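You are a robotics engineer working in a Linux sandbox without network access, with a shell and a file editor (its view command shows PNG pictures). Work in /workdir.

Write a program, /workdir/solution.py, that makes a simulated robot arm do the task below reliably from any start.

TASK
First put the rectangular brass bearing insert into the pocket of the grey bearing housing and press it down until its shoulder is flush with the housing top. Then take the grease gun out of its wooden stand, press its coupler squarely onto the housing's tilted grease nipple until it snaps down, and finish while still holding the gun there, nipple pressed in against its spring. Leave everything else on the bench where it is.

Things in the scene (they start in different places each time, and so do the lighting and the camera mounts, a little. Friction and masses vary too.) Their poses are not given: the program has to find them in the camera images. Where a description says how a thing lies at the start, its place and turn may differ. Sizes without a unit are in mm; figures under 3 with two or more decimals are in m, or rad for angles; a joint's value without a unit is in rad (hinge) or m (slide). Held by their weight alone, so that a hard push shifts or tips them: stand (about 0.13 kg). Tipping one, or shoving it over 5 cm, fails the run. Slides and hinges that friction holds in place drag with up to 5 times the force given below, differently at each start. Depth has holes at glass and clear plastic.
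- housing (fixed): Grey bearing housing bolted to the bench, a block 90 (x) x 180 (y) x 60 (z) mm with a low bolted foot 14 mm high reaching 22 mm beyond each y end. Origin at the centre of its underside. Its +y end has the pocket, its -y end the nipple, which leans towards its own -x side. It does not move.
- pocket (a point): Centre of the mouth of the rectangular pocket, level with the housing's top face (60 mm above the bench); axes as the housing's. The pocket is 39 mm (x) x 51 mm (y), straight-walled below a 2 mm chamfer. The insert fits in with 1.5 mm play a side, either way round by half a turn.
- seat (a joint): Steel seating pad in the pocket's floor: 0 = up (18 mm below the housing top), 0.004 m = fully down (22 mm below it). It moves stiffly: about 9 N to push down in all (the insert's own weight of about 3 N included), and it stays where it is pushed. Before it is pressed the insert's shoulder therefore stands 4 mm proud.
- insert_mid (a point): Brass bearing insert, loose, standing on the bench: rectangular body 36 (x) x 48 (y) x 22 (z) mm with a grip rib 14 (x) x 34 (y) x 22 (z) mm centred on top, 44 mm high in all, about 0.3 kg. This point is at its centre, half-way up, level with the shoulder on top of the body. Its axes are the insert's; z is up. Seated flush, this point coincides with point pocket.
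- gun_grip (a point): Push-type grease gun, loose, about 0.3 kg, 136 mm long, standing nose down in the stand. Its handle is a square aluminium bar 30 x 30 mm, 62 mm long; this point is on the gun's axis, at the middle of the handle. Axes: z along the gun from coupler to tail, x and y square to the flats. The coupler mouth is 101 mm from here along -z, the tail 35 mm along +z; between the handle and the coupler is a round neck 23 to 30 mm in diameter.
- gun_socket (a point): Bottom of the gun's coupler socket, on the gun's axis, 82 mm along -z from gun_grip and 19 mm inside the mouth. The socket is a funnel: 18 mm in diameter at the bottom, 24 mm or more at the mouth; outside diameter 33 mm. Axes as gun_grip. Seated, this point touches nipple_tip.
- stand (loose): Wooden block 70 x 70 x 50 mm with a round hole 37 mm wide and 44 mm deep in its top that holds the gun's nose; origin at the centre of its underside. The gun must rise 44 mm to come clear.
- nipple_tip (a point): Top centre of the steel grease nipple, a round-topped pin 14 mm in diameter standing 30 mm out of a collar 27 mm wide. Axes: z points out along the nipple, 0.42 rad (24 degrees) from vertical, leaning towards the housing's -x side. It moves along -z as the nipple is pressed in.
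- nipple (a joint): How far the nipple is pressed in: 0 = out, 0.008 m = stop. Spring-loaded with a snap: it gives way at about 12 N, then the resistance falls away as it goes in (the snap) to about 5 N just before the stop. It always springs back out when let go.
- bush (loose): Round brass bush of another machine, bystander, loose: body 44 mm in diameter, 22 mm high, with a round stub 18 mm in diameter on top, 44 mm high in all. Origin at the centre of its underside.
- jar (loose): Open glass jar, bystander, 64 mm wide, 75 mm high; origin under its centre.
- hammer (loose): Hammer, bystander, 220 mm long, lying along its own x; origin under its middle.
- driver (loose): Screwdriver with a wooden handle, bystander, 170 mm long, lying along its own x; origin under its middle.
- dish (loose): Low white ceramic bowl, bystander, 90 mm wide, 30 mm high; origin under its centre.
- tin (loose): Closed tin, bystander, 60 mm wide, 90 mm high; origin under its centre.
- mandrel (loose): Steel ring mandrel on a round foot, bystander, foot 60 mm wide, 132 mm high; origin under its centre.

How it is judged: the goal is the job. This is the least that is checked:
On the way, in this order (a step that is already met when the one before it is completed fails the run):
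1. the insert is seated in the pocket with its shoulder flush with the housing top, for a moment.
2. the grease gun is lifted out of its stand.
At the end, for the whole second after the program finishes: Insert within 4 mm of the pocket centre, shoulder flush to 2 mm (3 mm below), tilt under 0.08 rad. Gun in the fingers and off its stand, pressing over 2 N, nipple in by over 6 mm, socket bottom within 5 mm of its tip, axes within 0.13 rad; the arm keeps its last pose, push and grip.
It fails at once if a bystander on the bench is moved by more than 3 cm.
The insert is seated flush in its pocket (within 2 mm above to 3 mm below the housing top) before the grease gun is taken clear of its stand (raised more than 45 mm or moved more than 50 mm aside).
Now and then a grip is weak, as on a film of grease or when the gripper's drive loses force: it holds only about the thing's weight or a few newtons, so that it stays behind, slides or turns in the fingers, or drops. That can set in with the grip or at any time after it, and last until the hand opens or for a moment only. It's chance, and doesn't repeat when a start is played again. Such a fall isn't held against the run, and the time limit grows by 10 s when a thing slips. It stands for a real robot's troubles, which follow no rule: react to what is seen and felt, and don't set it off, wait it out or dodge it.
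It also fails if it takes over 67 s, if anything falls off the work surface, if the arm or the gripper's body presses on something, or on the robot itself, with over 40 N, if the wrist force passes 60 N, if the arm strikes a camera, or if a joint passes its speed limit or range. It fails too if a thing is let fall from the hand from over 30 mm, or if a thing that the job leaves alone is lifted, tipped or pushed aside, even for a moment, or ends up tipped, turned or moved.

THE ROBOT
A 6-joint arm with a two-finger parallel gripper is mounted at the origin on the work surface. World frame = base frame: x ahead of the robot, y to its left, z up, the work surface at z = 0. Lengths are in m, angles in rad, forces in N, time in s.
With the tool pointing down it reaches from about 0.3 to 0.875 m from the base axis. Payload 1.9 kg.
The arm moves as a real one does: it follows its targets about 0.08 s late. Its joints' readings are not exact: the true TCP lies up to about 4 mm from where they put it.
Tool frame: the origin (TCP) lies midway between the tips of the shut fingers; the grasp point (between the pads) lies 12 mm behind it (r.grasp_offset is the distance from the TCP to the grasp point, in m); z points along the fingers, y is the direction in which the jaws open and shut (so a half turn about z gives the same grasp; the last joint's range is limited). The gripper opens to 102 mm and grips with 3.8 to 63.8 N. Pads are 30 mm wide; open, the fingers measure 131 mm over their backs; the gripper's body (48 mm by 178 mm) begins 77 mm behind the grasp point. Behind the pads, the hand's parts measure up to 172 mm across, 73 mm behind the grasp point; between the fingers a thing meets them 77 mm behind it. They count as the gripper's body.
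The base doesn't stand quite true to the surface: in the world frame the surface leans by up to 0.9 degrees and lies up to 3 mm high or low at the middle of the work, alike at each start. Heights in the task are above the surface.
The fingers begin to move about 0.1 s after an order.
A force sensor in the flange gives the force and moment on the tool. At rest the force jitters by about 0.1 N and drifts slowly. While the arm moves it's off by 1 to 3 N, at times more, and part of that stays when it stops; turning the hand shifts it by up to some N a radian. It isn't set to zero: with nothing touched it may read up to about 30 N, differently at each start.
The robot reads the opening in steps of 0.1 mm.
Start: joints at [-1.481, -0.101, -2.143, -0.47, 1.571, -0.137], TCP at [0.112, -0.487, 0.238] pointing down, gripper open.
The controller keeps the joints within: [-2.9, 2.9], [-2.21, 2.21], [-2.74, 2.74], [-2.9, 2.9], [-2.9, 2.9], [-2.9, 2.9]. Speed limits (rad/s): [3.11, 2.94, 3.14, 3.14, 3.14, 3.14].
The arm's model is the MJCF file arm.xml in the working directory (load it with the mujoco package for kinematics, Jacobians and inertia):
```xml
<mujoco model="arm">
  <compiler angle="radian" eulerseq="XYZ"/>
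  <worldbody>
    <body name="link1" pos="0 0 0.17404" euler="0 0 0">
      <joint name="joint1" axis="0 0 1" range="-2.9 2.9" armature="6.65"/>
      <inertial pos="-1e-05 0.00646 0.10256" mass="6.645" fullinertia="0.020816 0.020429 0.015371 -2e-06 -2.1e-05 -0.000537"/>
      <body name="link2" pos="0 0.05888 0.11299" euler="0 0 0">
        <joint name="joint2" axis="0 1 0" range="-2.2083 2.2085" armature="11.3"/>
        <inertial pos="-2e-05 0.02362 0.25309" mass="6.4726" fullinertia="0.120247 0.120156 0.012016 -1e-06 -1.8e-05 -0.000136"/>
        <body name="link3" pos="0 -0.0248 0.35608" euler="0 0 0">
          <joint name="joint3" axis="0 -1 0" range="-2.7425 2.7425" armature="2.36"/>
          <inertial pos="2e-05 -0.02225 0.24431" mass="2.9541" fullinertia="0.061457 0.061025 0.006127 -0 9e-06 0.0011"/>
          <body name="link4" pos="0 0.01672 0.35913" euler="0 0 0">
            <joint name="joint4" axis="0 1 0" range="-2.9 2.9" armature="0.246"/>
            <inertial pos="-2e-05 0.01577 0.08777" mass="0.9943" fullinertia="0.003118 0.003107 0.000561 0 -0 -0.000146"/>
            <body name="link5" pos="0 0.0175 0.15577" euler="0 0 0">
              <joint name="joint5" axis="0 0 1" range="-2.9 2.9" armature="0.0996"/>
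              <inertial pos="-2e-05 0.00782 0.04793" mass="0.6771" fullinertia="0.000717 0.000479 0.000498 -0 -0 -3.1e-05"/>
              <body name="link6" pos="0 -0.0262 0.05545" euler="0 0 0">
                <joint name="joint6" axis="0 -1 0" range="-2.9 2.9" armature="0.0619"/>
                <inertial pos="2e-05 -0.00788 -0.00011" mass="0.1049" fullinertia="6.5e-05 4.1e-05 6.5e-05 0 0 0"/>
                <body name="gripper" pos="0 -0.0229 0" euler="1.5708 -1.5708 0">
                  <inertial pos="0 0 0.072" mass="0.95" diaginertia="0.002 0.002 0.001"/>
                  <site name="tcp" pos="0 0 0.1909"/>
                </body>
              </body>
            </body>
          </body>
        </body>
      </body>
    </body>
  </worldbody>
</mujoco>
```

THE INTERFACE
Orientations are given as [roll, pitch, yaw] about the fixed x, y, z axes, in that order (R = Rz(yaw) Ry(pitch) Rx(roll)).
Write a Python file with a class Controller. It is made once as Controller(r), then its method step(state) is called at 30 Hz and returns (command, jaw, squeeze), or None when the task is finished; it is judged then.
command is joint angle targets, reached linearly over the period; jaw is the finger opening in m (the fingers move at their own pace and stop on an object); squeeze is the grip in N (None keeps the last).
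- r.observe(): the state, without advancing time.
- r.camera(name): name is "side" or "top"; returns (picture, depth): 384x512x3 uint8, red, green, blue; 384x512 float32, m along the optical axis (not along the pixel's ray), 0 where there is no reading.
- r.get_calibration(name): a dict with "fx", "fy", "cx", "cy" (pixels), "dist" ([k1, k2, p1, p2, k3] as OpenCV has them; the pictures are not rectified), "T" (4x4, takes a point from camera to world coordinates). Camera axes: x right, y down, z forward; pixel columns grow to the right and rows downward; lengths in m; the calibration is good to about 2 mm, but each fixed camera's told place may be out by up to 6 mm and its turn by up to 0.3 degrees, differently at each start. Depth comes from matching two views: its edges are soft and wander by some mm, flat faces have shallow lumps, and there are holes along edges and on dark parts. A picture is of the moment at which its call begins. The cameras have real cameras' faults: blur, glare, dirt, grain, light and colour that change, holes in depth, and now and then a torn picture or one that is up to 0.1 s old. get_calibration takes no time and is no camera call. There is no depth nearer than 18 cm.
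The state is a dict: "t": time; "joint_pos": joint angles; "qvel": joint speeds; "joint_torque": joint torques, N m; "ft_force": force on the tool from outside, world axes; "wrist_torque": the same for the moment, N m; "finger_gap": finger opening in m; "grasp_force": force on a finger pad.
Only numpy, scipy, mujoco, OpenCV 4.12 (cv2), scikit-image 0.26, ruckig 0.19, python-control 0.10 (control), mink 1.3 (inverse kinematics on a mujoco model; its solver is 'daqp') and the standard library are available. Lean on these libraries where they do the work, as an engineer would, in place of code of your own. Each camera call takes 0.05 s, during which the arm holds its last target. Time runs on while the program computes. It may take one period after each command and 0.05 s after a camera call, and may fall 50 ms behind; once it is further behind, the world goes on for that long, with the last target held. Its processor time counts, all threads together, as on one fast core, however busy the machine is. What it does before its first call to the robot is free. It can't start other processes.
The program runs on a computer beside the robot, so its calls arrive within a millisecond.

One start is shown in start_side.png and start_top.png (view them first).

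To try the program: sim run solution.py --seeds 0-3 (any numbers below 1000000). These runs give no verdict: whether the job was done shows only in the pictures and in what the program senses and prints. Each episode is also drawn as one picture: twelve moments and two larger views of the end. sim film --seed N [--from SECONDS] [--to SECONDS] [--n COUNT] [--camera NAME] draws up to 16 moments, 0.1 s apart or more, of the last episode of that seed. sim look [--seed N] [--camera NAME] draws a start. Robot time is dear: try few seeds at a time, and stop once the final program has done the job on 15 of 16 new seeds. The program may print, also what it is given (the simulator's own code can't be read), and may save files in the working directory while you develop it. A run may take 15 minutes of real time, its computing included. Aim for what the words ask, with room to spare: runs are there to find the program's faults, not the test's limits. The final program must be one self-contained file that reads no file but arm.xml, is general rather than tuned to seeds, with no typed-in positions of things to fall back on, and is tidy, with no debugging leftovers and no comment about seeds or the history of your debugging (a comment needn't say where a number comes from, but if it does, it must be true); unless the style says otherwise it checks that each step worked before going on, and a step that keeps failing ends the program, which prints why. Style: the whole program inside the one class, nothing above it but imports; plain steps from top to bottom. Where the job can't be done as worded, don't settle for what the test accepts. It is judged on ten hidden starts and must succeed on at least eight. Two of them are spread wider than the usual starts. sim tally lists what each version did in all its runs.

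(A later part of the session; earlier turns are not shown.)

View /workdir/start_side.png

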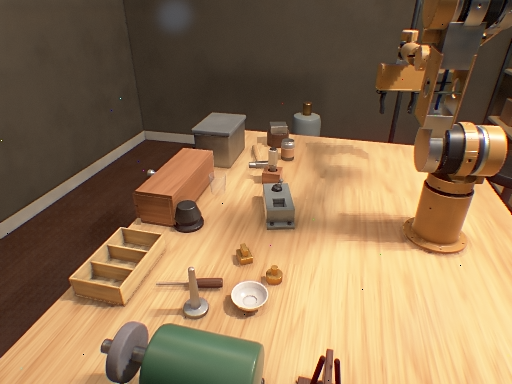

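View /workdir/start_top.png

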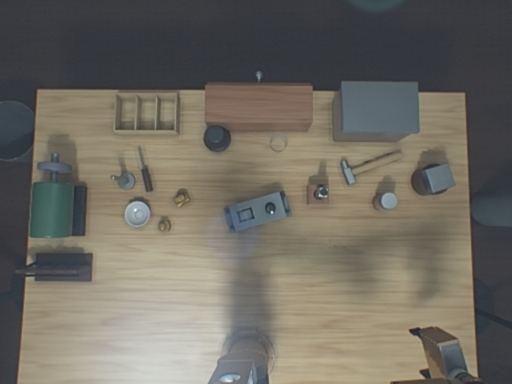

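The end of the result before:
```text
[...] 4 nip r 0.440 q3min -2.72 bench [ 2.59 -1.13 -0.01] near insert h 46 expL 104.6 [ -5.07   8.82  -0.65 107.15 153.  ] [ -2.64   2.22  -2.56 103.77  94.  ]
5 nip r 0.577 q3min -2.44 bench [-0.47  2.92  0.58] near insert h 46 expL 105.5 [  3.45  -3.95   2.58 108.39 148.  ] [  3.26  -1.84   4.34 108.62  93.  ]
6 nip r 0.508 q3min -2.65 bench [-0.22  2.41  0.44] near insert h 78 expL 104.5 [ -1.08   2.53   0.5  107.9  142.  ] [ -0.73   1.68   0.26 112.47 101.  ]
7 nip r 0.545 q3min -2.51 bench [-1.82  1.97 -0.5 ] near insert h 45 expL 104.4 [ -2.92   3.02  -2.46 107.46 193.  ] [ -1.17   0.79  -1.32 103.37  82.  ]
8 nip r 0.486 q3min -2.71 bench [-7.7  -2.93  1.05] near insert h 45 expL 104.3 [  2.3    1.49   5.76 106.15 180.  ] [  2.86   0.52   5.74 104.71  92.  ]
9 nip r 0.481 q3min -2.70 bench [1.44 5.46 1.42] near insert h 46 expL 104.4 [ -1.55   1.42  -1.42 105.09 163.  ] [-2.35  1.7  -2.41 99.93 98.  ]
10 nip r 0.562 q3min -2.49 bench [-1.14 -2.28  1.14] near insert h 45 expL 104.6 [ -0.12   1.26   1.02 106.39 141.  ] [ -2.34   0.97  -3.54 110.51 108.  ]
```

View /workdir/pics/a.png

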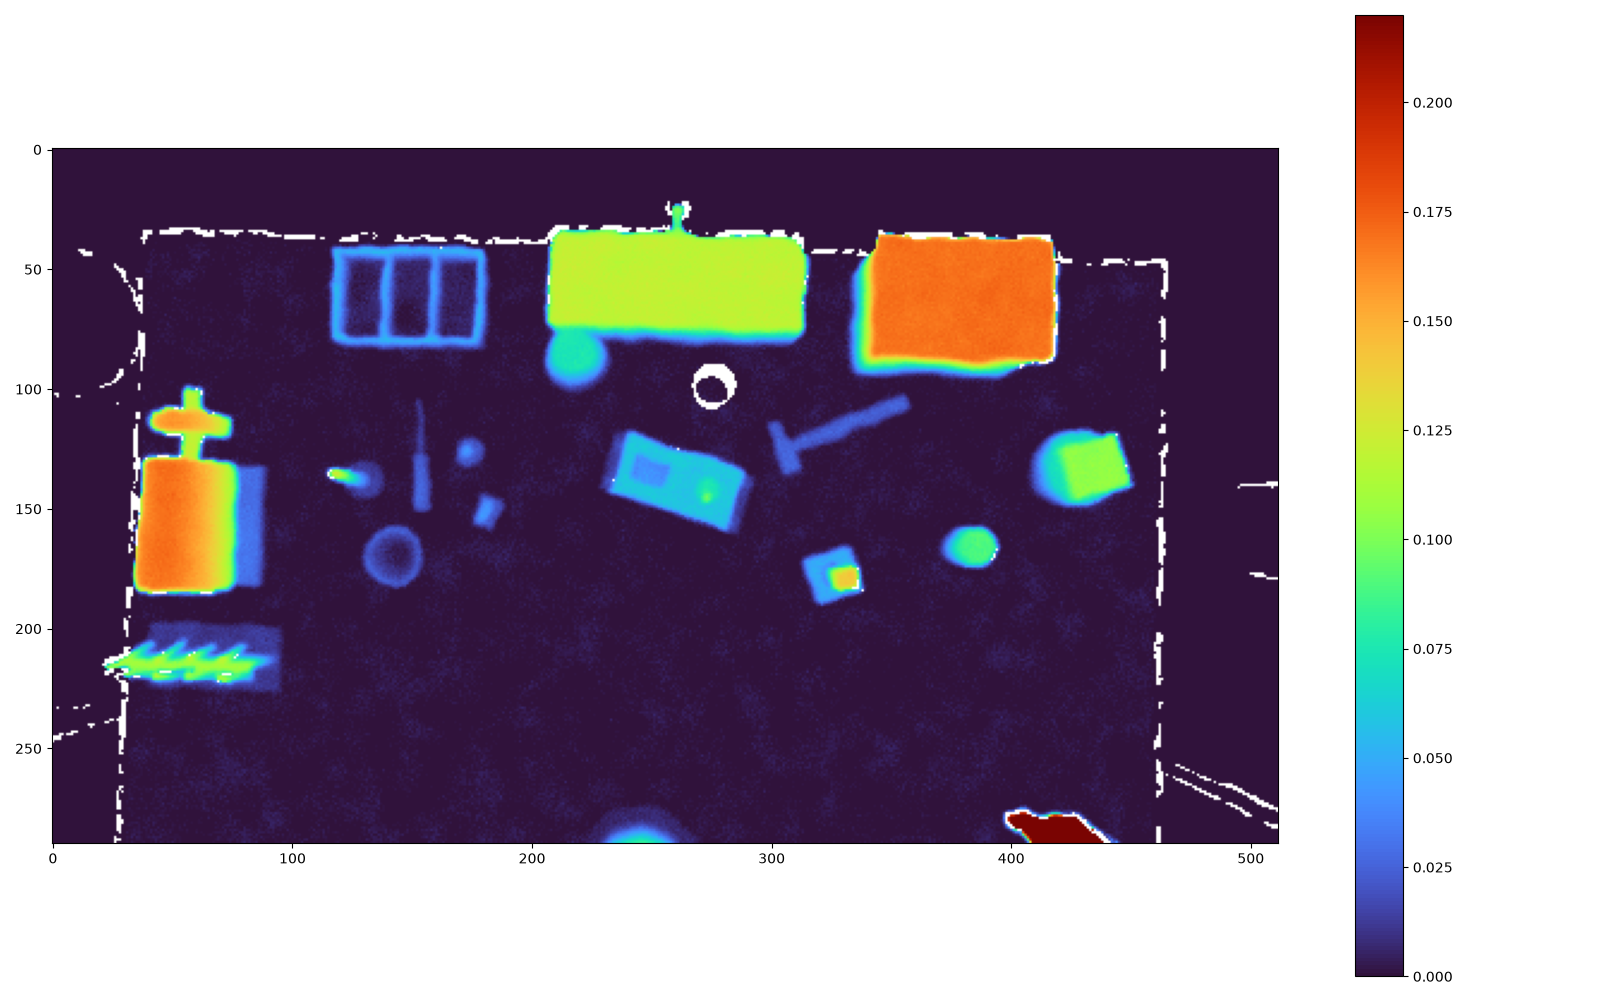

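```bash
cd /workdir; cp solution.py dev/v1_solution.py; cat > solution.py <<'E'
from collections import deque
from itertools import product
from types import SimpleNamespace

import cv2
import mink
import mujoco
import numpy as np
from ruckig import InputParameter, Ruckig, Synchronization, Trajectory
from scipy import ndimage
from scipy.optimize import least_squares
from scipy.spatial.transform import Rotation


class Controller:
    """Seats the bearing insert, then presses the grease gun onto the nipple.

    Things are found by fitting models of them to both depth pictures. The pocket is then felt
    with the fingertips, which takes out the error between the cameras and the arm. Poses are 4x4
    matrices in the bench frame, whose plane z = 0 is the work surface. Steps that move the robot
    are generators that yield once per control period; job() lists them in order.
    """

    DT = 1 / 30
    UP = np.array([0.0, 0.0, 1.0])
    TRIES = 4

    # The robot. A joint trails its target by SERVO_LAG * speed + SERVO_INERTIA * acceleration.
    SERVO_LAG = 0.075
    SERVO_INERTIA = np.array([0.0041, 0.0043, 0.0028, 0.0014, 0.0014, 0.0014])
    MAX_JOINT_SPEED = 2.2
    MAX_LEAN = 0.8
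    FINGERTIPS_SIZE = (0.020, 0.030)
    SQUEEZE = 60.0
    TOUCH_SPEED = 0.007

    # The things.
    HOUSING_TOP = 0.060
    POCKET_SIZE = (0.039, 0.051)
    SEAT_DEPTH = 0.018
    NIPPLE_LEAN = 0.42
    NIPPLE_STROKE = 0.008
    INSERT_BODY = (0.036, 0.048, 0.022)
    INSERT_RIB = (0.014, 0.034, 0.022)
    STAND_TOP = 0.050
    GUN_HANDLE = 0.030
    GUN_SOCKET = 0.082
    GUN_MOUTH = 0.101
    GUN_IN_STAND = 0.107

    # The map of obstacle heights: cell size, and the corner of its first cell.
    CELL = 0.005
    MAP_CORNER = np.array([-0.2, -1.0])

    class Setback(Exception):
        """A step did not work; the message says why."""

    def __init__(self, r):
        self.r = r
        model = mujoco.MjModel.from_xml_path("arm.xml")
        self.commanded, self.measured, self.trial = (mink.Configuration(model) for _ in range(3))
        self.tcp_task = mink.FrameTask("tcp", "site", position_cost=1.0, orientation_cost=0.3)
        self.limits = [mink.ConfigurationLimit(model, min_distance_from_limits=0.03)]
        self.make_shapes()
        self.cameras = [self.make_camera(name) for name in ("top", "side")]
        self.forces = deque(maxlen=4)
        self.jaw, self.squeeze = 0.1, self.SQUEEZE
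        self.steps = self.job()

    def step(self, state):
        self.state = state
        self.forces.append(np.array(state["ft_force"]))
        try:
            next(self.steps)
        except StopIteration:
            print("Done: the insert is flush and the gun is holding the nipple in.")
            return None
        except self.Setback as setback:
            print(f"Stopped: {setback}.")
            return None
        return self.joints, self.jaw, self.squeeze

    # ------------------------------------------------------------------ the job

    def job(self):
        self.survey()
        self.joints = np.array(self.state["joint_pos"])
        self.commanded.update(self.joints)
        self.target = self.home = self.hand()
        self.tare()
        yield from self.persist(self.feel_pocket, self.withdraw)
        yield from self.persist(self.seat_insert, self.recover_insert)
        self.redraw_map(self.pocket, 0.025, self.HOUSING_TOP + self.INSERT_RIB[2])
        self.redraw_map(self.stand, 0.045, self.STAND_TOP)
        yield from self.persist(self.couple_gun, self.recover_gun)

    def persist(self, step, recover):
        """Do a step; after a setback, recover and try again. The last try's setback ends the job."""
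        for _ in range(self.TRIES - 1):
            try:
                return (yield from step())
            except self.Setback as setback:
                print(f"Trying again: {setback}.")
            yield from recover()
        yield from step()

    def survey(self):
        """Level both cameras on the bench, find the things, and map what must be kept clear of."""
        self.look(frames=4)
        self.level_cameras()
        self.find_housing()
        self.insert = self.insert_place = self.find_insert()
        self.stand = self.find_stand_with_gun()
        self.gun = self.stand @ self.pose(z=self.GUN_IN_STAND)
        self.map_heights()
        self.redraw_map(self.insert, 0.042, 0.0)

    def withdraw(self):
        yield from self.move(self.moved(self.target, 0.03 * self.UP), speed=0.1)

    def stand_back_and_look(self):
        yield from self.move(self.moved(self.target, 0.10 * self.UP), settle=0)
        yield from self.travel(self.home)
        self.look()

    # ------------------------------------------------------------------ the pocket

    def feel_pocket(self):
        """Touch the housing's top and the pocket's walls; shift the bench frame to match."""
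        across, along = self.pocket[:3, 0], self.pocket[:3, 1]
        mouth = self.facing(self.pocket @ self.pose(yaw=np.pi / 2))
        yield from self.travel(self.moved(mouth, 0.033 * along + 0.012 * self.UP), jaw=0.0)
        top = yield from self.touch(-self.UP, 0.028)
        if top is None:
            raise self.Setback("the housing's top was not felt where it was seen")
        mouth[2, 3] = top[2] + 0.003

        for x, y in sorted(product((0, -0.011, 0.011), repeat=2), key=np.linalg.norm):
            yield from self.move(self.moved(mouth, x * across + y * along), speed=0.15)
            if (yield from self.touch(-self.UP, 0.009)) is None:
                break
        else:
            raise self.Setback("the fingertips did not find their way into the pocket")

        for axis, size, tips in zip((across, along), self.POCKET_SIZE, self.FINGERTIPS_SIZE):
            yield from self.centre_between_walls(axis, size - tips)
        shift = np.append(self.target[:2, 3], top[2]) - self.pocket[:3, 3]
        self.bench = self.bench @ self.pose(*shift)
        self.target = self.moved(self.target, -shift)

    def centre_between_walls(self, axis, play):
        first = yield from self.touch(axis, play + 0.003)
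        if first is None:
            raise self.Setback("the pocket's wall was not felt")
        to_wall = (first - self.target[:3, 3]) @ axis
        yield from self.move(self.moved(self.target, (to_wall - play + 0.003) * axis), speed=0.06)
        second = yield from self.touch(-axis, 0.007)
        if second is None or abs((first - second) @ axis - play) > 0.002:
            raise self.Setback("the pocket did not feel as wide as it is")
        to_middle = ((first + second) / 2 - self.target[:3, 3]) @ axis
        yield from self.move(self.moved(self.target, to_middle * axis))

    # ------------------------------------------------------------------ the insert

    def seat_insert(self):
        if self.insert[2, 2] < 0.7:
            yield from self.stand_insert_up()
        off_seat = self.insert[:3, 3] - self.pocket[:3, 3]
        if np.linalg.norm(off_seat) < 0.008 and self.insert[2, 2] > 0.98:
            side = 0
            yield from self.travel(self.rib_grasp(self.pocket, side, 0.035), jaw=self.INSERT_RIB[side] + 0.016)
            yield from self.move(self.rib_grasp(self.pocket, side, 0.010), speed=0.06)
            yield from self.grip(self.INSERT_RIB[side])
        else:
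            side = yield from self.pick_insert()
            yield from self.lower_insert(side)
        yield from self.press_insert(side)

    def rib_grasp(self, insert, side, height=0.004):
        """Jaws along the insert's x (side 0) or y (side 1), fingertips this far above its shoulder."""
        return self.facing(insert @ self.pose(z=height, yaw=(1 - side) * np.pi / 2))

    def pick_insert(self):
        """Centre the insert by pinching its rib's ends, then grip the rib. Returns the side held."""
        opening = self.INSERT_RIB[1] + 0.018
        pinch = self.rib_grasp(self.insert, 1)
        turns = [turn for turn in (np.pi / 2, -np.pi / 2)
                 if all(self.is_clear(pinch @ self.pose(yaw=turn * u), opening) for u in np.linspace(0, 1, 7))
                 and self.is_reachable(pinch @ self.pose(yaw=turn))]
        if turns:
            yield from self.approach(pinch, opening, 0.028)
            yield from self.grip(self.INSERT_RIB[1], squeeze=15.0, tolerance=0.004)
            yield from self.release(opening - 0.002)
            side, final = 0, self.rib_grasp(self.pocket, 0)
            grasp = min((pinch @ self.pose(yaw=turn) for turn in turns), key=lambda g: self.wrist_travel(g, final))
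            yield from self.move(grasp)
        else:
            sides = [s for s in (0, 1) if self.is_clear(self.rib_grasp(self.insert, s), self.INSERT_RIB[s] + 0.016)]
            if not sides:
                raise self.Setback("there is no room for the hand around the insert")
            side = sides[0]
            yield from self.approach(self.rib_grasp(self.insert, side), self.INSERT_RIB[side] + 0.016, 0.028)
        yield from self.grip(self.INSERT_RIB[side])
        return side

    def lower_insert(self, side):
        """Carry the insert over and let it down onto the seat; if it meets the rim, try beside."""
        on_seat = self.HOUSING_TOP - self.SEAT_DEPTH + self.INSERT_BODY[2] + 0.004
        above = self.rib_grasp(self.pocket, side, self.INSERT_BODY[2] + 0.009)
        yield from self.travel(self.moved(above, 0.012 * self.UP), speed=0.3, hanging=0.026)
        for shift in (0.0, 0.004, -0.004):
            yield from self.move(above @ self.pose(x=shift), speed=0.05, settle=0.15)
            self.tare()
            yield from self.push(-self.UP, above[2, 3] - on_seat + 0.001, limit=8.0, speed=0.009)
            self.check_holding("insert")
            if self.hand()[2, 3] < on_seat + 0.010:
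                return
            yield from self.move(self.moved(self.target, 0.003 * self.UP), speed=0.05, settle=0)
        raise self.Setback("the insert did not go into the pocket")

    def press_insert(self, side):
        """Loosen the grip and press on the shoulder until the fingertips are level with the top."""
        yield from self.release(self.INSERT_RIB[side] + 0.004)
        self.tare()
        depth = self.hand()[2, 3] - self.HOUSING_TOP
        _, loads = yield from self.push(-self.UP, depth - 0.0002, limit=50.0, speed=0.006)
        proud = self.hand()[2, 3] - self.HOUSING_TOP
        yield from self.move(self.moved(self.target, (self.HOUSING_TOP + 0.005 - self.target[2, 3]) * self.UP), 0.05, 0)
        yield from self.release(self.INSERT_RIB[side] + 0.016)
        if proud > 0.001:
            raise self.Setback(f"the insert stuck {1000 * proud:.1f} mm proud")
        if loads.max() < 3.0:
            raise self.Setback("the insert's shoulder was not felt in the pocket")

    def recover_insert(self):
        """Put the insert back on the bench if it is still in the hand, and see where it lies."""
        if self.is_holding():
            yield from self.travel(self.rib_grasp(self.insert_place, 0, 0.024), speed=0.3, hanging=0.04)
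            yield from self.set_down(0.026)
        yield from self.stand_back_and_look()
        self.insert = self.find_dropped_insert()

    def stand_insert_up(self):
        """Grip a toppled insert at a slant and turn it upright on its first place."""
        side = int(abs(self.insert[2, 1]) < abs(self.insert[2, 0]))
        opening = self.INSERT_BODY[side] + 0.02
        between_pads = self.moved(self.insert @ self.pose(z=0.003), 0.008 * self.UP)
        for slant, half, yaw in product((0.78, -0.78), (0, np.pi), np.arange(8) * np.pi / 4):
            grasp = self.slanted(between_pads, (1 - side) * np.pi / 2 + half, slant)
            upright = self.insert_place @ self.pose(yaw=yaw)
            placing = upright @ np.linalg.solve(self.insert, grasp)
            if all(self.is_clear(p, opening) and self.is_reachable(p, max_lean=1.0) for p in (grasp, placing)):
                break
        else:
            raise self.Setback("the toppled insert cannot be reached")
        yield from self.approach(grasp, opening, 0.05)
        yield from self.grip(self.INSERT_BODY[side], tolerance=0.005)
        yield from self.travel(self.moved(placing, 0.008 * self.UP), speed=0.3, hanging=0.06)
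        self.check_holding("insert")
        yield from self.set_down(0.014)
        yield from self.move(self.moved(self.target, 0.05 * self.UP), settle=0)
        self.insert = upright

    # ------------------------------------------------------------------ the gun

    def couple_gun(self):
        if not self.is_holding():
            yield from self.pick_gun()
        yield from self.aim_gun()
        yield from self.press_gun()

    def pick_gun(self):
        grasp = self.choose_gun_grasp()
        yield from self.approach(grasp, 0.064, 0.055)
        yield from self.grip_flats(grasp)
        self.hold = np.linalg.solve(grasp, self.gun)
        rise = self.nipple[2, 3] + 0.035 + self.GUN_MOUTH - self.gun[2, 3]
        yield from self.move(self.moved(self.target, max(rise, 0.06) * self.UP), speed=0.2, settle=0)
        self.check_holding("gun")

    def choose_gun_grasp(self):
        """Grip along the gun if possible; at a slant if it lies or the nipple is too near the base."""
        def wrist_effort(grasp):
            return abs(self.coordinates(grasp)[5] + np.pi / 2)

        for slant in (0.0, 0.45, 0.7, 0.95, 1.2):
            middle = self.gun @ self.pose(z=0.002)
            if self.gun[2, 2] < 0.5:
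                middle = self.moved(middle, 0.008 * self.UP)
            grasps = [self.slanted(middle, quarter * np.pi / 2, s) for quarter in range(4) for s in {slant, -slant}]
            for grasp in sorted(grasps, key=wrist_effort):
                if (self.is_clear(grasp, 0.064) and self.is_reachable(grasp, max_twist=2.2)
                        and self.coupling_pose(np.linalg.solve(grasp, self.gun)) is not None):
                    return grasp
        raise self.Setback("there is no grip on the gun that also reaches the nipple")

    def grip_flats(self, grasp):
        """Grip the square handle; a gap wider than its side tells how far to turn and grip again."""
        turns = np.radians(np.arange(-45.0, 45.0, 0.5))
        doubt, turn = np.zeros(len(turns)), 0.0
        hand_on_gun = np.linalg.solve(self.gun, grasp)
        for _ in range(5):
            gap = yield from self.grip(self.GUN_HANDLE + 0.006, tolerance=0.009)
            if gap < self.GUN_HANDLE + 0.0015 or self.gun[2, 2] < 0.9:
                return
            widths = self.GUN_HANDLE * (np.abs(np.cos(turns - turn)) + np.abs(np.sin(turns - turn)))
            doubt += (widths - gap) ** 2
            turn = turns[np.argmin(doubt)]
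            yield from self.release(0.055)
            yield from self.move(self.gun @ self.pose(yaw=turn) @ hand_on_gun, settle=0)
        raise self.Setback("the gun's handle was not gripped on its flats")

    def coupling_pose(self, hold):
        """The hand's pose that puts the socket on the nipple's tip, or None if out of reach.

        The gun is free to spin about its axis. Jaws in the plane of the nipple's lean are best,
        as the gun's weight then rests on a pad and cannot swing it round in the grip.
        """
        def hand_at(spin):
            return self.nipple @ self.pose(z=self.GUN_SOCKET, yaw=spin) @ np.linalg.inv(hold)

        def drawback(hand):
            return abs(hand[:3, 1] @ self.nipple[:3, 1]) + 0.02 * self.wrist_travel(self.target, hand)

        for hand in sorted(map(hand_at, np.radians(np.arange(0, 360, 7.5))), key=drawback):
            if all(self.is_reachable(self.moved(hand, out * self.nipple[:3, 2])) for out in (0.03, -0.015)):
                return hand
        return None

    def aim_gun(self):
        """Bring the gun over the nipple, and allow for it having slid or turned in the fingers."""
        for _ in range(3):
            coupled = self.coupling_pose(self.hold)
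            if coupled is None:
                raise self.Setback("the nipple is out of reach with this grip on the gun")
            ready = self.moved(coupled, (self.GUN_MOUTH - self.GUN_SOCKET + 0.007) * self.nipple[:3, 2])
            yield from self.move(self.moved(ready, 0.03 * self.UP), speed=0.3, settle=0.15)
            self.check_holding("gun")
            seen = self.see_gun_in_hand()
            if np.linalg.norm((seen - self.hold) @ (0, 0, -self.GUN_MOUTH, 1)) < 0.008:
                break
            print("The gun has moved in the fingers; aiming again.")
            self.hold = seen
        yield from self.move(ready, speed=0.1, settle=0.15)

    def press_gun(self):
        """Press the nipple to its stop. If the gun slides, grip it again as it rests on the nipple."""
        inward = -self.nipple[:3, 2]
        self.tare()
        for regrips in range(3):
            socket = self.socket_from_tip()
            advances, loads = yield from self.push(inward, socket[2] + self.NIPPLE_STROKE + 0.007, 22.0, 0.012)
            self.check_holding("gun")
            stopped = np.mean(loads[-4:]) > 16.0
            socket = self.socket_from_tip()
            if np.linalg.norm(socket[:2]) > 0.007 or (stopped and socket[2] > 0.001) or np.mean(loads[-8:]) < 2.0:
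                raise self.Setback("the coupler did not go over the nipple")
            if stopped:
                if advances[-1] - advances[np.argmax(loads > 7.0)] < 0.7 * self.NIPPLE_STROKE:
                    raise self.Setback("the nipple was not felt to snap in")
                return
            if regrips < 2:
                print("The gun slides in the fingers; gripping it again.")
                yield from self.regrip_on_nipple(self.GUN_HANDLE + 0.008 * (1 + regrips))
        raise self.Setback("the gun keeps sliding in the fingers")

    def socket_from_tip(self):
        """Where the socket's bottom should be now, in the frame of the unpressed nipple's tip."""
        return np.linalg.solve(self.nipple, self.hand() @ self.hold @ (0, 0, -self.GUN_SOCKET, 1))[:3]

    def regrip_on_nipple(self, opening):
        """Ease off until the nipple bears only the gun's weight, then open and shut the fingers."""
        out = self.nipple[:3, 2]
        for _ in range(25):
            if (self.forces[-1] - self.zero) @ out < 4.0:
                break
            yield from self.nudge(0.012 * self.DT * out)
        self.hold = self.hold @ self.pose(z=-self.socket_from_tip()[2])
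        yield from self.release(opening)
        yield from self.grip(self.GUN_HANDLE, tolerance=0.008)

    def recover_gun(self):
        """Draw the gun off the nipple if it is still in the hand; if not, see where it lies."""
        if self.is_holding():
            if np.linalg.norm(self.socket_from_tip()) < 0.03:
                yield from self.move(self.moved(self.target, (0.03 - self.socket_from_tip()[2]) * self.nipple[:3, 2]), 0.1)
            yield from self.withdraw()
        if self.is_holding():
            self.hold = self.see_gun_in_hand()
        else:
            yield from self.stand_back_and_look()
            self.gun = self.find_dropped_gun()

    # ------------------------------------------------------------------ poses

    @staticmethod
    def pose(x=0.0, y=0.0, z=0.0, yaw=0.0, pitch=0.0, roll=0.0):
        result = np.eye(4)
        result[:3, :3] = Rotation.from_euler("xyz", (roll, pitch, yaw)).as_matrix()
        result[:3, 3] = x, y, z
        return result

    @staticmethod
    def moved(pose, offset):
        result = pose.copy()
        result[:3, 3] += offset
        return result

    def coordinates(self, hand):
        """A hand pose as radius, bearing, height, two angles of lean, and twist about its axis."""
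        x, y, z = hand[:3, 3]
        bearing = np.arctan2(y, x)
        axes = Rotation.from_euler("z", -bearing).as_matrix() @ hand[:3, :3]
        lean = Rotation.align_vectors(axes[:, 2], -self.UP)[0]
        x_axis = lean.inv().apply(axes[:, 0])
        return np.array([np.hypot(x, y), bearing, z, *lean.as_rotvec()[:2], np.arctan2(x_axis[1], x_axis[0])])

    def from_coordinates(self, coordinates):
        radius, bearing, z, lean_x, lean_y, twist = coordinates
        hand = self.pose(radius, 0.0, z, yaw=twist, roll=np.pi)
        hand[:3, :3] = Rotation.from_rotvec([lean_x, lean_y, 0.0]).as_matrix() @ hand[:3, :3]
        return self.pose(yaw=bearing) @ hand

    def wrist_travel(self, hand, other):
        return abs(self.coordinates(hand)[5] - self.coordinates(other)[5])

    def facing(self, frame):
        """The TCP at a frame, pointing along its -z, jaws along its y, the nearer way round."""
        hands = [frame @ self.pose(yaw=half, roll=np.pi) for half in (0, np.pi)]
        return min(hands, key=lambda h: self.wrist_travel(self.target, h) + 10 * (abs(self.coordinates(h)[5]) > 2.4))

    def slanted(self, frame, yaw, slant):
        """The grasp point at a frame, the hand turned from its -z by a slant about the jaws' axis."""
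        return frame @ self.pose(yaw=yaw, pitch=slant, roll=np.pi) @ self.pose(z=self.r.grasp_offset)

    def solve_joints(self, configuration, hand, iterations=2):
        self.tcp_task.set_target(mink.SE3.from_matrix(self.bench @ hand))
        for _ in range(iterations):
            change = mink.solve_ik(configuration, [self.tcp_task], 1.0, "daqp", 1e-6, limits=self.limits)
            configuration.integrate_inplace(change / max(1.0, 2 * np.abs(change).max()), 1.0)
        return configuration.q

    def is_reachable(self, hand, max_lean=MAX_LEAN, max_twist=2.5):
        """Whether the arm gets there with its elbow and wrist well inside their ranges."""
        _, bearing, _, *lean, twist = self.coordinates(hand)
        if np.linalg.norm(lean) > max_lean or abs(twist) > max_twist:
            return False
        self.trial.update(np.array([bearing, 0.0, -2.0, -0.5, np.pi / 2, -twist]))
        joints = self.solve_joints(self.trial, hand, iterations=8)
        error = np.linalg.norm(self.tcp_task.compute_error(self.trial))
        return error < 0.001 and -2.65 < joints[2] < -0.3 and abs(joints[5]) < 2.75

    # ------------------------------------------------------------------ moving and feeling

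    def hand(self):
        """The TCP's pose as the joints read it."""
        self.measured.update(self.state["joint_pos"])
        return np.linalg.solve(self.bench, self.measured.get_transform_frame_to_world("tcp", "site").as_matrix())

    def tare(self):
        self.zero = np.mean(self.forces, axis=0)

    def wait(self, seconds):
        for _ in range(round(seconds / self.DT)):
            yield

    def nudge(self, offset):
        """Shift the hand's target a little, for one period."""
        self.target = self.moved(self.target, offset)
        self.joints = self.solve_joints(self.commanded, self.target)
        yield

    def move(self, goal, speed=0.7, settle=0.1):
        """Move the hand along an arc about the base, leading the joints by their lag and inertia."""
        start, end = self.coordinates(self.target), self.coordinates(goal)
        per_metre = np.array([1.0, 1.0 / max(start[0], end[0]), 1.0])
        plan, path = InputParameter(6), Trajectory(6)
        plan.current_position, plan.target_position = start, end
        plan.max_velocity = [*(speed * per_metre), 1.0, 1.0, 2.0]
        plan.max_acceleration = [*(1.5 * per_metre), 4.0, 4.0, 8.0]
        plan.max_jerk = [*(12.0 * per_metre), 30.0, 30.0, 60.0]
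        plan.synchronization = Synchronization.Phase
        Ruckig(6).calculate(plan, path)

        knock = max(30.0, np.linalg.norm(self.forces[-1] - self.zero) + 8.0)
        recent = deque([self.commanded.q] * 2, maxlen=3)
        t, pace = 0.0, 1.0
        while t < path.duration + self.DT:
            t += pace * self.DT
            self.target = self.from_coordinates(path.at_time(min(t, path.duration))[0])
            recent.append(self.solve_joints(self.commanded, self.target))
            velocity = (recent[2] - recent[0]) / (2 * self.DT)
            acceleration = (recent[2] - 2 * recent[1] + recent[0]) / self.DT ** 2
            self.joints = recent[1] + self.SERVO_LAG * velocity + self.SERVO_INERTIA * acceleration
            fastest = np.abs(recent[2] - recent[1]).max() / self.DT
            pace = min(1.0, pace * np.clip(self.MAX_JOINT_SPEED / max(fastest, 0.1), 0.9, 1.05))
            yield
            if np.linalg.norm(self.forces[-1] - self.zero) > knock:
                self.target = self.hand()
                yield from self.nudge(0.002 * self.UP)
                yield from self.wait(0.2)
                raise self.Setback("the hand ran into something")
        self.joints = self.commanded.q
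        yield from self.wait(settle)

    def travel(self, goal, speed=0.7, jaw=None, hanging=0.0):
        """Go up, across and down to the goal, with room for a thing hanging below the fingertips."""
        height = max(self.highest_on_way(goal, 0.05) + hanging, self.highest_on_way(goal, 0.10) - 0.06) + 0.022
        yield from self.move(self.moved(self.target, max(0.0, height - self.target[2, 3]) * self.UP), speed, 0)
        if hanging:
            self.check_holding("load")
        if jaw is not None:
            self.jaw = jaw
        yield from self.move(self.moved(goal, max(0.0, height - goal[2, 3]) * self.UP), speed, 0)
        yield from self.move(goal, speed)

    def approach(self, grasp, opening, rise):
        """Travel to above a grasp and come down on it slowly."""
        yield from self.travel(self.moved(grasp, rise * self.UP), jaw=opening)
        yield from self.move(grasp, speed=2.5 * rise)

    def touch(self, direction, reach):
        """Creep until something is felt, and draw back. Returns where, or None if nothing is."""
        self.tare()
        for _ in range(round(reach / (self.TOUCH_SPEED * self.DT))):
            yield from self.nudge(direction * self.TOUCH_SPEED * self.DT)
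            force = self.forces[-1] - self.zero
            if -force @ direction > 2.5 and np.linalg.norm(force) > 4.0:
                contact = self.hand()[:3, 3]
                yield from self.nudge(-0.002 * direction)
                yield from self.wait(0.1)
                return contact
        yield from self.wait(0.1)
        return None

    def push(self, direction, reach, limit, speed):
        """Advance, giving way sideways, until the reach is used up or the limit force stalls it.

        Returns the advance and the opposing force in each period.
        """
        start, advances, loads = self.hand()[:3, 3], [], []
        for _ in range(round(8.0 / self.DT)):
            force = self.forces[-1] - self.zero
            loads.append(-force @ direction)
            advances.append((self.hand()[:3, 3] - start) @ direction)
            stalled = len(loads) > 10 and advances[-1] - advances[-11] < 0.0002 and min(loads[-4:]) > 0.78 * limit
            if stalled or advances[-1] >= reach:
                break
            size = np.linalg.norm(force)
            forward = speed if size < 3.5 else min(speed, 0.0003 * (limit - size))
            sideways = force + loads[-1] * direction
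            aside = 0.0003 * sideways * (np.linalg.norm(sideways) > 1.5)
            yield from self.nudge((forward * direction + aside) * self.DT)
        return np.array(advances), np.array(loads)

    def set_down(self, reach):
        self.tare()
        yield from self.push(-self.UP, reach, limit=8.0, speed=0.009)
        yield from self.release(self.state["finger_gap"] + 0.016)

    def grip(self, width, squeeze=SQUEEZE, tolerance=0.002):
        """Shut the fingers and check that they stop at about this width. Returns the gap."""
        self.jaw, self.squeeze = 0.0, squeeze
        gaps = deque(maxlen=3)
        yield from self.wait(0.15)
        for _ in range(45):
            gaps.append(self.state["finger_gap"])
            if len(gaps) == gaps.maxlen and np.ptp(gaps) < 0.00025:
                break
            yield
        if abs(gaps[-1] - width) > tolerance:
            yield from self.release(max(gaps[-1], width) + 0.016)
            raise self.Setback(f"the fingers stopped at {1000 * gaps[-1]:.0f} mm, not {1000 * width:.0f} mm")
        return gaps[-1]

    def release(self, opening):
        self.jaw = opening
        yield from self.wait(0.27)

    def is_holding(self):
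        return self.jaw == 0.0 and self.state["finger_gap"] > 0.008

    def check_holding(self, thing):
        if not self.is_holding():
            raise self.Setback(f"the {thing} slipped out of the fingers")

    # ------------------------------------------------------------------ the map of obstacles

    def cells(self, points):
        """The map's row and column under each point."""
        cells = np.nan_to_num((points[..., :2] - self.MAP_CORNER) / self.CELL).astype(int)
        return tuple(np.moveaxis(np.clip(cells, 0, np.array(self.heights.shape) - 1), -1, 0))

    def map_heights(self):
        """Heights from the top camera, without the raised arm; holes are taken for the glass jar."""
        top = self.cameras[0]
        self.heights = np.zeros((260, 400))
        cloud = self.points(top)
        cloud = cloud[cloud[..., 2] < 0.2]
        rays = top.rays[ndimage.binary_opening(np.isnan(top.depth), np.ones((3, 3)))] @ top.pose[:3, :3].T
        glass = top.pose[:3, 3] + rays * (0.075 - top.pose[2, 3]) / rays[:, 2:]
        for points in (cloud, glass):
            np.maximum.at(self.heights, self.cells(points), points[:, 2])
        self.heights = ndimage.grey_closing(self.heights, size=3)

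    def redraw_map(self, pose, radius, height):
        row, column = self.cells(pose[:3, 3])
        cv2.circle(self.heights, (int(column), int(row)), round(radius / self.CELL), height, cv2.FILLED)

    def highest_on_way(self, goal, radius):
        radii, bearings = np.linspace(self.coordinates(self.target), self.coordinates(goal), 20).T[:2]
        rows, columns = self.cells(np.c_[radii * np.cos(bearings), radii * np.sin(bearings)])
        lane = np.zeros(self.heights.shape, np.uint8)
        cv2.polylines(lane, [np.c_[columns, rows].astype(np.int32)], False, 1, round(2 * radius / self.CELL))
        return self.heights[lane > 0].max()

    def is_clear(self, hand, opening):
        """Whether the fingers and the gripper's body stay above everything on the map."""
        inner, outer = opening / 2, opening / 2 + 0.012
        fingers = product((-0.015, 0, 0.015), (-outer, -inner, inner, outer), (0.0, -0.03, -0.06))
        body = product(np.linspace(-0.028, 0.028, 8), np.linspace(-0.093, 0.093, 24), (-0.082, -0.14))
        points = np.array([*fingers, *body]) @ hand[:3, :3].T + hand[:3, 3]
        obstacles = self.heights[self.cells(points)]
        return np.all(points[:, 2] > np.where(obstacles > 0.008, obstacles, 0.002))

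    # ------------------------------------------------------------------ seeing

    @staticmethod
    def shape(boxes=(), rods=(), pins=()):
        """A model to cast rays at. In mm: boxes (x0, x1, y0, y1, z0, z1), rods and pins (diameter, z0, z1)."""
        spec, kinds = mujoco.MjSpec(), mujoco.mjtGeom
        for low, high in np.reshape(boxes, (-1, 3, 2)).transpose(0, 2, 1) / 1000:
            spec.worldbody.add_geom(type=kinds.mjGEOM_BOX, pos=(low + high) / 2, size=(high - low) / 2)
        for kind, parts in ((kinds.mjGEOM_CYLINDER, rods), (kinds.mjGEOM_CAPSULE, pins)):
            for diameter, low, high in np.reshape(parts, (-1, 3)) / 1000:
                spec.worldbody.add_geom(type=kind, fromto=(0, 0, low, 0, 0, high), size=(diameter / 2, 0, 0))
        model = spec.compile()
        data = mujoco.MjData(model)
        mujoco.mj_forward(model, data)
        return model, data

    def make_shapes(self):
        self.housing_shape = self.shape([(-45, 45, -90, 90, 0, 60), (-45, 45, -112, 112, 0, 14)])
        self.pocket_shape = self.shape([(-45, -20, -90, 45, -60, 0), (20, 45, -90, 45, -60, 0),
                                        (-45, 45, -90, -26, -60, 0), (-45, 45, 26, 45, -60, 0),
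                                        (-45, 45, -90, 45, -60, -18)])
        self.nipple_shape = self.shape(rods=[(27, -50, -30)], pins=[(14, -30, -7)])
        self.insert_shape = self.shape([(-18, 18, -24, 24, -22, 0), (-7, 7, -17, 17, 0, 22)])
        self.bush_shape = self.shape(rods=[(44, 0, 22), (18, 22, 44)])
        self.stand_shape = self.shape([(-35, 35, -35, 35, 0, 50)])
        self.gun_shape = self.shape([(-15, 15, -15, 15, -31, 31)],
                                    [(24, 31, 35), (30, -40, -31), (23, -80, -40), (33, -101, -80)])

    def make_camera(self, name):
        c = self.r.get_calibration(name)
        matrix = np.array([[c["fx"], 0, c["cx"]], [0, c["fy"], c["cy"]], [0, 0, 1]])
        pixels = np.dstack(np.meshgrid(np.arange(512.0), np.arange(384.0)))
        flat = cv2.undistortPoints(pixels.reshape(-1, 1, 2), matrix, np.array(c["dist"]))
        rays = np.dstack([flat.reshape(pixels.shape), np.ones(pixels.shape[:2])])
        return SimpleNamespace(name=name, matrix=matrix, dist=np.array(c["dist"]), rays=rays, pose=np.array(c["T"]))

    def look(self, frames=3, cameras=None):
        """Take the median of a few depth pictures from each camera; holes become NaN."""
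        for camera in cameras or self.cameras:
            stack = np.sort([self.r.camera(camera.name)[1] for _ in range(frames)], axis=0)
            holes = (stack == 0).sum(axis=0, keepdims=True)
            middle = np.minimum(np.concatenate([holes + frames - 1, holes + frames]) // 2, frames - 1)
            camera.depth = np.take_along_axis(stack, middle, axis=0).mean(axis=0)
            camera.depth[holes[0] == frames] = np.nan

    @staticmethod
    def points(camera):
        return (camera.rays * camera.depth[..., None]) @ camera.pose[:3, :3].T + camera.pose[:3, 3]

    @staticmethod
    def within_reach(points):
        radius = np.hypot(points[..., 0], points[..., 1])
        return (radius > 0.25) & (radius < 0.875) & (points[..., 0] > 0.1)

    def level_cameras(self):
        """Fit the bench in each camera and put that camera into the bench frame."""
        frames = []
        for camera in self.cameras:
            cloud = self.points(camera)[::3, ::3]
            cloud = cloud[self.within_reach(cloud) & (np.abs(cloud[..., 2]) < 0.03)]
            basis = np.c_[cloud[:, :2], np.ones(len(cloud))]
            plane = np.array([0.0, 0.0, np.median(cloud[:, 2])])
            for band in (0.012, 0.006, 0.004):
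                flat = np.abs(basis @ plane - cloud[:, 2]) < band
                plane = np.linalg.lstsq(basis[flat], cloud[flat, 2], rcond=None)[0]
            frames.append((0, 0, plane[2], 0, -plane[0], plane[1]))
            camera.pose = np.linalg.solve(self.pose(*frames[-1]), camera.pose)
        self.bench = self.pose(*np.mean(frames, axis=0))

    def patches(self, low, high, least, most, new=False):
        """The top camera's points in each patch of least to most pixels that rises between low and high.

        For new things, low counts from the heights on the map.
        """
        cloud = self.points(self.cameras[0])
        floor = ndimage.grey_dilation(self.heights, size=3)[self.cells(cloud)] if new else 0.0
        labels, _ = ndimage.label((cloud[..., 2] > floor + low) & self.within_reach(cloud))
        patches = [cloud[box][labels[box] == i + 1] for i, box in enumerate(ndimage.find_objects(labels))]
        return [p for p in patches if least <= len(p) <= most and np.percentile(p[:, 2], 98) < high]

    def windows(self, centre, radius):
        """What each camera sees around a point: rays at twice the resolution, and depth."""
        result = []
        for camera in self.cameras:
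            local = (centre - camera.pose[:3, 3]) @ camera.pose[:3, :3]
            pixel = cv2.projectPoints(local, np.zeros(3), np.zeros(3), camera.matrix, camera.dist)[0].ravel()
            u, v = np.clip(pixel, 0, (511, 383)).astype(int)
            half = int(radius * camera.matrix[0, 0] / local[2]) + 2
            box = np.s_[max(v - half, 0):v + half + 1, max(u - half, 0):u + half + 1]
            rays = cv2.resize(camera.rays[box] @ camera.pose[:3, :3].T, None, fx=2, fy=2)
            result.append(SimpleNamespace(eye=camera.pose[:3, 3], rays=rays, depth=camera.depth[box]))
        return result

    @staticmethod
    def cast(window, scene, behind=None):
        """The depth along a window's rays of a list of (shape, pose), before the bench or other depths."""
        rays = window.rays.reshape(-1, 3)
        depth = -window.eye[2] / np.minimum(rays[:, 2], -0.01) if behind is None else behind
        geom, distance = np.empty(len(rays), np.int32), np.empty(len(rays))
        for (model, data), pose in scene:
            eye = (window.eye - pose[:3, 3]) @ pose[:3, :3]
            mujoco.mj_multiRay(model, data, eye, (rays @ pose[:3, :3]).ravel(), None, True, -1,
                               geom, distance, None, len(rays), 10.0)
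            depth = np.where(distance > 0, np.minimum(distance, depth), depth)
        return depth

    @staticmethod
    def soften(window, depth):
        """Cast depths as the camera would give them: at its resolution, with soft edges."""
        depth = cv2.resize(depth.reshape(window.rays.shape[:2]), None, fx=0.5, fy=0.5, interpolation=cv2.INTER_AREA)
        return cv2.GaussianBlur(depth, (0, 0), 0.9).ravel()

    def fit(self, windows, scene_of, guesses, steps, known=()):
        """Refine the best guess at the parameters of a scene that stands among known things.

        Returns the parameters, and the mean depth error over the pixels that the scene covers.
        """
        backs = [self.cast(w, known) for w in windows]
        seen = np.concatenate([w.depth.ravel() for w in windows])

        def render(scene):
            return np.concatenate([self.soften(w, self.cast(w, scene, back)) for w, back in zip(windows, backs)])

        def errors(parameters):
            return np.nan_to_num(render(scene_of(parameters)) - seen) / 0.005

        def slopes(x):
            return np.stack([errors(guess + (x + e) * steps) - errors(guess + (x - e) * steps)
                             for e in np.eye(len(x)) / 2], axis=1)

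        guess = np.array(min(guesses, key=lambda p: np.log1p(errors(p) ** 2).sum()))
        result = least_squares(lambda x: errors(guess + x * steps), np.zeros(len(guess)), slopes,
                               loss="cauchy", max_nfev=10, xtol=0.02, ftol=0.0005)
        best = guess + result.x * steps
        depth = render(scene_of(best))
        misfits = np.abs(depth - seen)[(render([]) - depth > 0.003) & np.isfinite(seen)]
        return best, np.minimum(misfits, 0.02).mean() if len(misfits) else np.inf

    def find_housing(self):
        """Find the housing, its pocket and its nipple, and make the cameras agree on its place."""
        def oddness(patch):
            sides = np.sqrt(12 * np.abs(np.linalg.eigvalsh(np.cov(patch[:, :2].T))))
            return np.abs(sides - (0.09, 0.18)).sum() + 3 * abs(np.median(patch[:, 2]) - self.HOUSING_TOP)

        def housing_at(p):
            return [(self.housing_shape, self.pose(p[0], p[1], yaw=p[2]))]

        def pocket_at(p):
            return [(self.pocket_shape, self.housing @ self.pose(p[0], p[1], self.HOUSING_TOP))]

        def nipple_at(p):
            return [(self.nipple_shape, self.housing @ self.pose(*p, pitch=-self.NIPPLE_LEAN))]

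        patch = min(self.patches(0.035, 0.16, 600, 3000), key=oddness, default=None)
        if patch is None or oddness(patch) > 0.08:
            raise self.Setback("the housing was not found")
        centre = patch.mean(axis=0)
        tip = patch[np.argsort(patch[:, 2])[-5:]].mean(axis=0)
        axis = np.linalg.eigh(np.cov(patch[:, :2].T))[1][:, 1]
        axis *= np.sign(axis @ (centre - tip)[:2])
        guess = (*centre[:2], np.arctan2(-axis[0], axis[1]))
        fits = [self.fit([w], housing_at, [guess], (0.002, 0.002, 0.02))[0]
                for w in self.windows(centre - 0.02 * self.UP, 0.125)]
        agreed = np.mean(fits, axis=0)
        for camera, own in zip(self.cameras, fits):
            camera.pose[:2, 3] += (agreed - own)[:2]
        [(_, self.housing)] = housing_at(agreed)

        windows = self.windows((self.housing @ (0, 0.045, self.HOUSING_TOP, 1))[:3], 0.036)
        guesses = [(0, y) for y in np.arange(0.025, 0.065, 0.005)]
        [(_, self.pocket)] = pocket_at(self.fit(windows, pocket_at, guesses, 0.002)[0])

        guess = (tip - self.housing[:3, 3]) @ self.housing[:3, :3]
        guesses = [guess + (x, 0, z) for x in (0, -0.005) for z in (0, 0.006, 0.012)]
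        best, _ = self.fit(self.windows(tip, 0.036), nipple_at, guesses, 0.002, housing_at(agreed))
        [(_, self.nipple)] = nipple_at(best)

    def find_insert(self):
        """The small patch that the insert's model explains best, and better than the bush's."""
        def insert_at(p):
            return [(self.insert_shape, self.pose(p[0], p[1], self.INSERT_BODY[2], yaw=p[2]))]

        def bush_at(p):
            return [(self.bush_shape, self.pose(*p))]

        found = []
        for patch in self.patches(0.030, 0.056, 15, 150):
            x, y, _ = patch.mean(axis=0)
            windows = self.windows(np.array([x, y, self.INSERT_BODY[2]]), 0.04)
            guesses = [(x, y, yaw) for yaw in np.arange(8) * np.pi / 8]
            best, misfit = self.fit(windows, insert_at, guesses, (0.002, 0.002, 0.1))
            if misfit < min(0.007, self.fit(windows, bush_at, [(x, y)], 0.002)[1]):
                found.append((misfit, insert_at(best)[0][1]))
        if not found:
            raise self.Setback("the insert was not found")
        return min(found, key=lambda f: f[0])[1]

    def find_stand_with_gun(self):
        def both_at(p):
            stand = self.pose(p[0], p[1], yaw=p[2])
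            return [(self.stand_shape, stand), (self.gun_shape, stand @ self.pose(z=self.GUN_IN_STAND))]

        found = []
        for patch in self.patches(0.11, 0.16, 35, 250):
            x, y, _ = np.median(patch, axis=0)
            guesses = [(x, y, yaw) for yaw in np.arange(6) * np.pi / 12]
            found.append(self.fit(self.windows(np.array([x, y, 0.07]), 0.075), both_at, guesses, (0.002, 0.002, 0.06)))
        best, misfit = min(found, key=lambda f: f[1], default=(None, np.inf))
        if misfit > 0.012:
            raise self.Setback("the grease gun was not found in its stand")
        return both_at(best)[0][1]

    def fit_loose(self, shape, starts, radius):
        """Fit all six freedoms of a thing from the best of some poses. Returns its misfit and pose."""
        def thing_at(p):
            return [(shape, self.pose(*p[:3]) @ turned(p[3:]))]

        def turned(rotation_vector):
            result = np.eye(4)
            result[:3, :3] = Rotation.from_rotvec(rotation_vector).as_matrix()
            return result

        guesses = [(*s[:3, 3], *Rotation.from_matrix(s[:3, :3]).as_rotvec()) for s in starts]
        windows = self.windows(np.mean(guesses, axis=0)[:3], radius)
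        known = [(self.housing_shape, self.housing), (self.nipple_shape, self.nipple), (self.stand_shape, self.stand)]
        best, misfit = self.fit(windows, thing_at, guesses, (0.002,) * 3 + (0.08,) * 3, known)
        return misfit, thing_at(best)[0][1]

    def find_dropped_insert(self):
        """Fit the insert, upright or on a side, to whatever is new on the bench."""
        found = []
        for patch in self.patches(0.012, 0.14, 20, 400, new=True):
            x, y, _ = patch.mean(axis=0)
            top = np.percentile(patch[:, 2], 95) + 0.002
            for pitch, roll, half_height in ((0, 0, 0.022), (np.pi / 2, 0, 0.018), (0, np.pi / 2, 0.024)):
                starts = [self.pose(x, y, top - half_height, yaw, pitch, roll) for yaw in np.arange(16) * np.pi / 8]
                found.append(self.fit_loose(self.insert_shape, starts, 0.045))
        misfit, insert = min(found, key=lambda f: f[0], default=(np.inf, None))
        if misfit > 0.008:
            raise self.Setback("the insert was not found again")
        return self.resting(insert, 0.2)

    def find_dropped_gun(self):
        """Fit the gun, standing or lying either way round, to whatever is new on the bench."""
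        found = []
        for patch in self.patches(0.010, 0.25, 40, 900, new=True):
            top = np.median(patch[patch[:, 2] > np.percentile(patch[:, 2], 70)], axis=0)
            families = [[self.pose(*top[:2], top[2] - 0.033, yaw) for yaw in np.arange(4) * np.pi / 8]]
            centre = patch.mean(axis=0) - 0.008 * self.UP
            axis = np.linalg.eigh(np.cov(patch.T))[1][:, 2]
            for x, y, z in (axis, -axis):
                lying = self.pose(*centre, np.arctan2(y, x), np.arccos(z))
                families.append([lying @ self.pose(z=along) for along in np.arange(0.0, 0.06, 0.01)])
            found += [self.fit_loose(self.gun_shape, starts, 0.095) for starts in families]
        misfit, gun = min(found, key=lambda f: f[0], default=(np.inf, None))
        if misfit > 0.013:
            raise self.Setback("the grease gun was not found again")
        return self.resting(gun, 0.06)

    def resting(self, pose, tolerance):
        """The pose with its most upright axis made plumb, if it is so within a tolerance."""
        axis = pose[:3, np.argmax(np.abs(pose[2, :3]))]
        turn = Rotation.align_vectors(self.UP * np.sign(axis[2]), axis)[0]
        result = pose.copy()
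        if turn.magnitude() < tolerance:
            result[:3, :3] = turn.as_matrix() @ pose[:3, :3]
        return result

    def see_gun_in_hand(self):
        """The gun's pose in the hand, from the part of it that the side camera sees past the fingers."""
        camera, hand = self.cameras[1], self.hand()
        self.look(cameras=[camera])
        cloud = self.points(camera)
        cloud = cloud[(np.linalg.norm(cloud - hand[:3, 3], axis=2) < 0.17) & (cloud[..., 2] > self.nipple[2, 3] + 0.004)]
        sight = cloud - camera.pose[:3, 3]
        on_axis = cloud + 0.012 * sight / np.linalg.norm(sight, axis=1, keepdims=True)
        x, y, z = ((on_axis - hand[:3, 3]) @ hand[:3, :3] + (0, 0, self.r.grasp_offset)).T
        nose = (np.abs(y) < 0.015) & (z > 0.0) & (np.hypot(x, z) > 0.045)
        if nose.sum() < 25:
            raise self.Setback("the gun was not seen in the hand")
        x, z = x[nose], z[nose]
        slant = np.median(np.arctan2(x, z))
        along, beside = x * np.sin(slant) + z * np.cos(slant), x * np.cos(slant) - z * np.sin(slant)
        mouth = np.percentile(along[np.abs(beside) < 0.012], 96) - 0.002
        return self.pose(z=-self.r.grasp_offset, pitch=slant, roll=np.pi) @ self.pose(z=self.GUN_MOUTH - mouth)
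E
cat > dev/off2.py <<'E'
from off import *
for k in range(12):
    c=Controller(R(load(k)));c.state=load(k)['state'];t=time.process_time();c.survey();H=np.linalg.inv(c.housing);t1=time.process_time()
    c.target=c.hand();c.target=c.facing(c.pocket@c.pose(yaw=np.pi/2))
    pinch=c.rib_grasp(c.insert,1)
    clr=''.join('.X'[not c.is_clear(pinch@c.pose(yaw=u),.052)] for u in np.linspace(-1.57,1.57,13))
    c.redraw_map(c.stand,.045,.05);g=c.choose_gun_grasp();hold=np.linalg.solve(g,c.gun);h=c.coupling_pose(hold);c.is_reachable(h)
    print(k,round(t1-t,2),round(time.process_time()-t1,2),xyz(H@c.pocket)[:2],xyz(H@c.nipple)[:3],xyz(c.insert),clr,'r %.3f'%np.hypot(*c.nipple[:2,3]),'slant %.2f phi %.0f'%(np.arccos(-hold[2,2].round(6)),np.degrees(np.arcsin(h[:3,1]@c.nipple[:3,1]))),np.degrees(c.coordinates(g)[3:]),np.degrees(c.coordinates(h)[3:]),np.degrees(c.trial.q))
E
OMP_NUM_THREADS=1 python dev/off2.py
```

```text
0 0.62 0.21 [ 0.  44.2] [-19.1 -43.2 103.3] [662.5 208.4  22.    6.1] ............. r 0.467 slant 0.45 phi -0 [ 19.8  16.6 -50. ] [-32.5 -12.1  64.7] [   6.4    1.6 -146.9  -66.3   56.4  -58.8]
1 0.68 0.3 [ 0.6 44.3] [-17.6 -46.9 101.9] [654.6 309.9  22.  136. ] ............. r 0.496 slant 0.45 phi -0 [ 25.4   4.2 -80.7] [-27.7 -20.9  81.2] [  -8.8   12.2 -148.4  -90.1   60.9  -80.4]
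2 0.66 0.05 [-0.1 43. ] [-18.8 -45.9 103.3] [534.5 312.8  22.   95.9] ............. r 0.577 slant 0.00 phi 0 [ -0.    0.  -73.4] [  5.6 -23.4 -76.7] [ -20.5   14.8 -138.2  -84.8   99.5   67.2]
3 0.73 0.05 [ 0.1 44.2] [-18.5 -45.  101.1] [500.5 351.4  22.   69.3] ............. r 0.500 slant 0.00 phi -0 [ -0.   0. -73.] [-11.9 -20.9  60.4] [   7.1    9.2 -148.7  -89.2   79.7  -65.5]
4 0.73 0.05 [ 0.4 44.2] [-19.2 -44.8 103.9] [528.1 314.5  22.   87.9] ............. r 0.629 slant 0.00 phi 0 [ -0.    0.  -61.3] [  9.4 -22.2 -67. ] [ -13.5   20.3 -127.9  -77.8  103.5   57.5]
5 0.74 0.05 [ 0. 44.] [-19.4 -42.3 105.6] [692.  185.4  22.  130.9] ............. r 0.508 slant 0.00 phi -0 [ -0.    0.  -85.8] [  2.3 -24.   95.4] [ -27.     8.4 -150.3  -91.5   96.8 -105.7]
6 0.7 0.3 [-1.  44.5] [-19.9 -46.1 102. ] [557.3 323.6  22.   51.1] ............. r 0.439 slant 0.45 phi -7 [ 23.2  11.3 -64.1] [ 29.2 -13.9 -66.3] [ -44.1  -17.4 -150.6  -41.1  122.    37.2]
7 0.82 0.28 [-0.7 44.4] [-16.5 -44.9 102.1] [488.1 363.8  22.   41.2] ............. r 0.481 slant 0.45 phi 0 [ 23.8   9.9 -67.5] [ 31.7 -14.  -68. ] [ -30.3   -7.  -144.2  -44.8  124.4   40.6]
8 0.73 0.05 [-0.6 44.2] [-18.4 -45.2 103.2] [442.8 348.9  22.   60.9] ............. r 0.544 slant 0.00 phi -0 [ -0.    0.  -39.5] [ -8.9 -22.3  68.2] [   5.2   13.7 -142.7  -89.2   83.   -74. ]
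9 0.73 0.3 [ 1.4 44.9] [-16.9 -42.7 100.3] [590.6 294.7  22.  123. ] ............. r 0.487 slant 0.45 phi -0 [ -21.5   14.2 -123.5] [ 29.3 -18.6 103.4] [ -21.3   -2.6 -148.2  -59.2  124.5 -128.7]
10 0.68 0.05 [ 0.5 44.7] [-15.6 -45.7  99.8] [531.8 249.9  22.   73.4] ............. r 0.563 slant 0.00 phi -0 [ -0.    0.  -40.7] [ -3.7 -23.8  81.1] [ -14.3   16.4 -140.5  -90.4   89.4  -88.3]
11 0.75 0.05 [ 0.3 45.7] [-18.  -44.6 101.6] [465.5 352.9  22.   99.4] ............. r 0.508 slant 0.00 phi -0 [ -0.   0. -68.] [ -5.3 -23.5  77.2] [ -15.6    9.7 -149.4  -92.7   87.6  -84.7]
```

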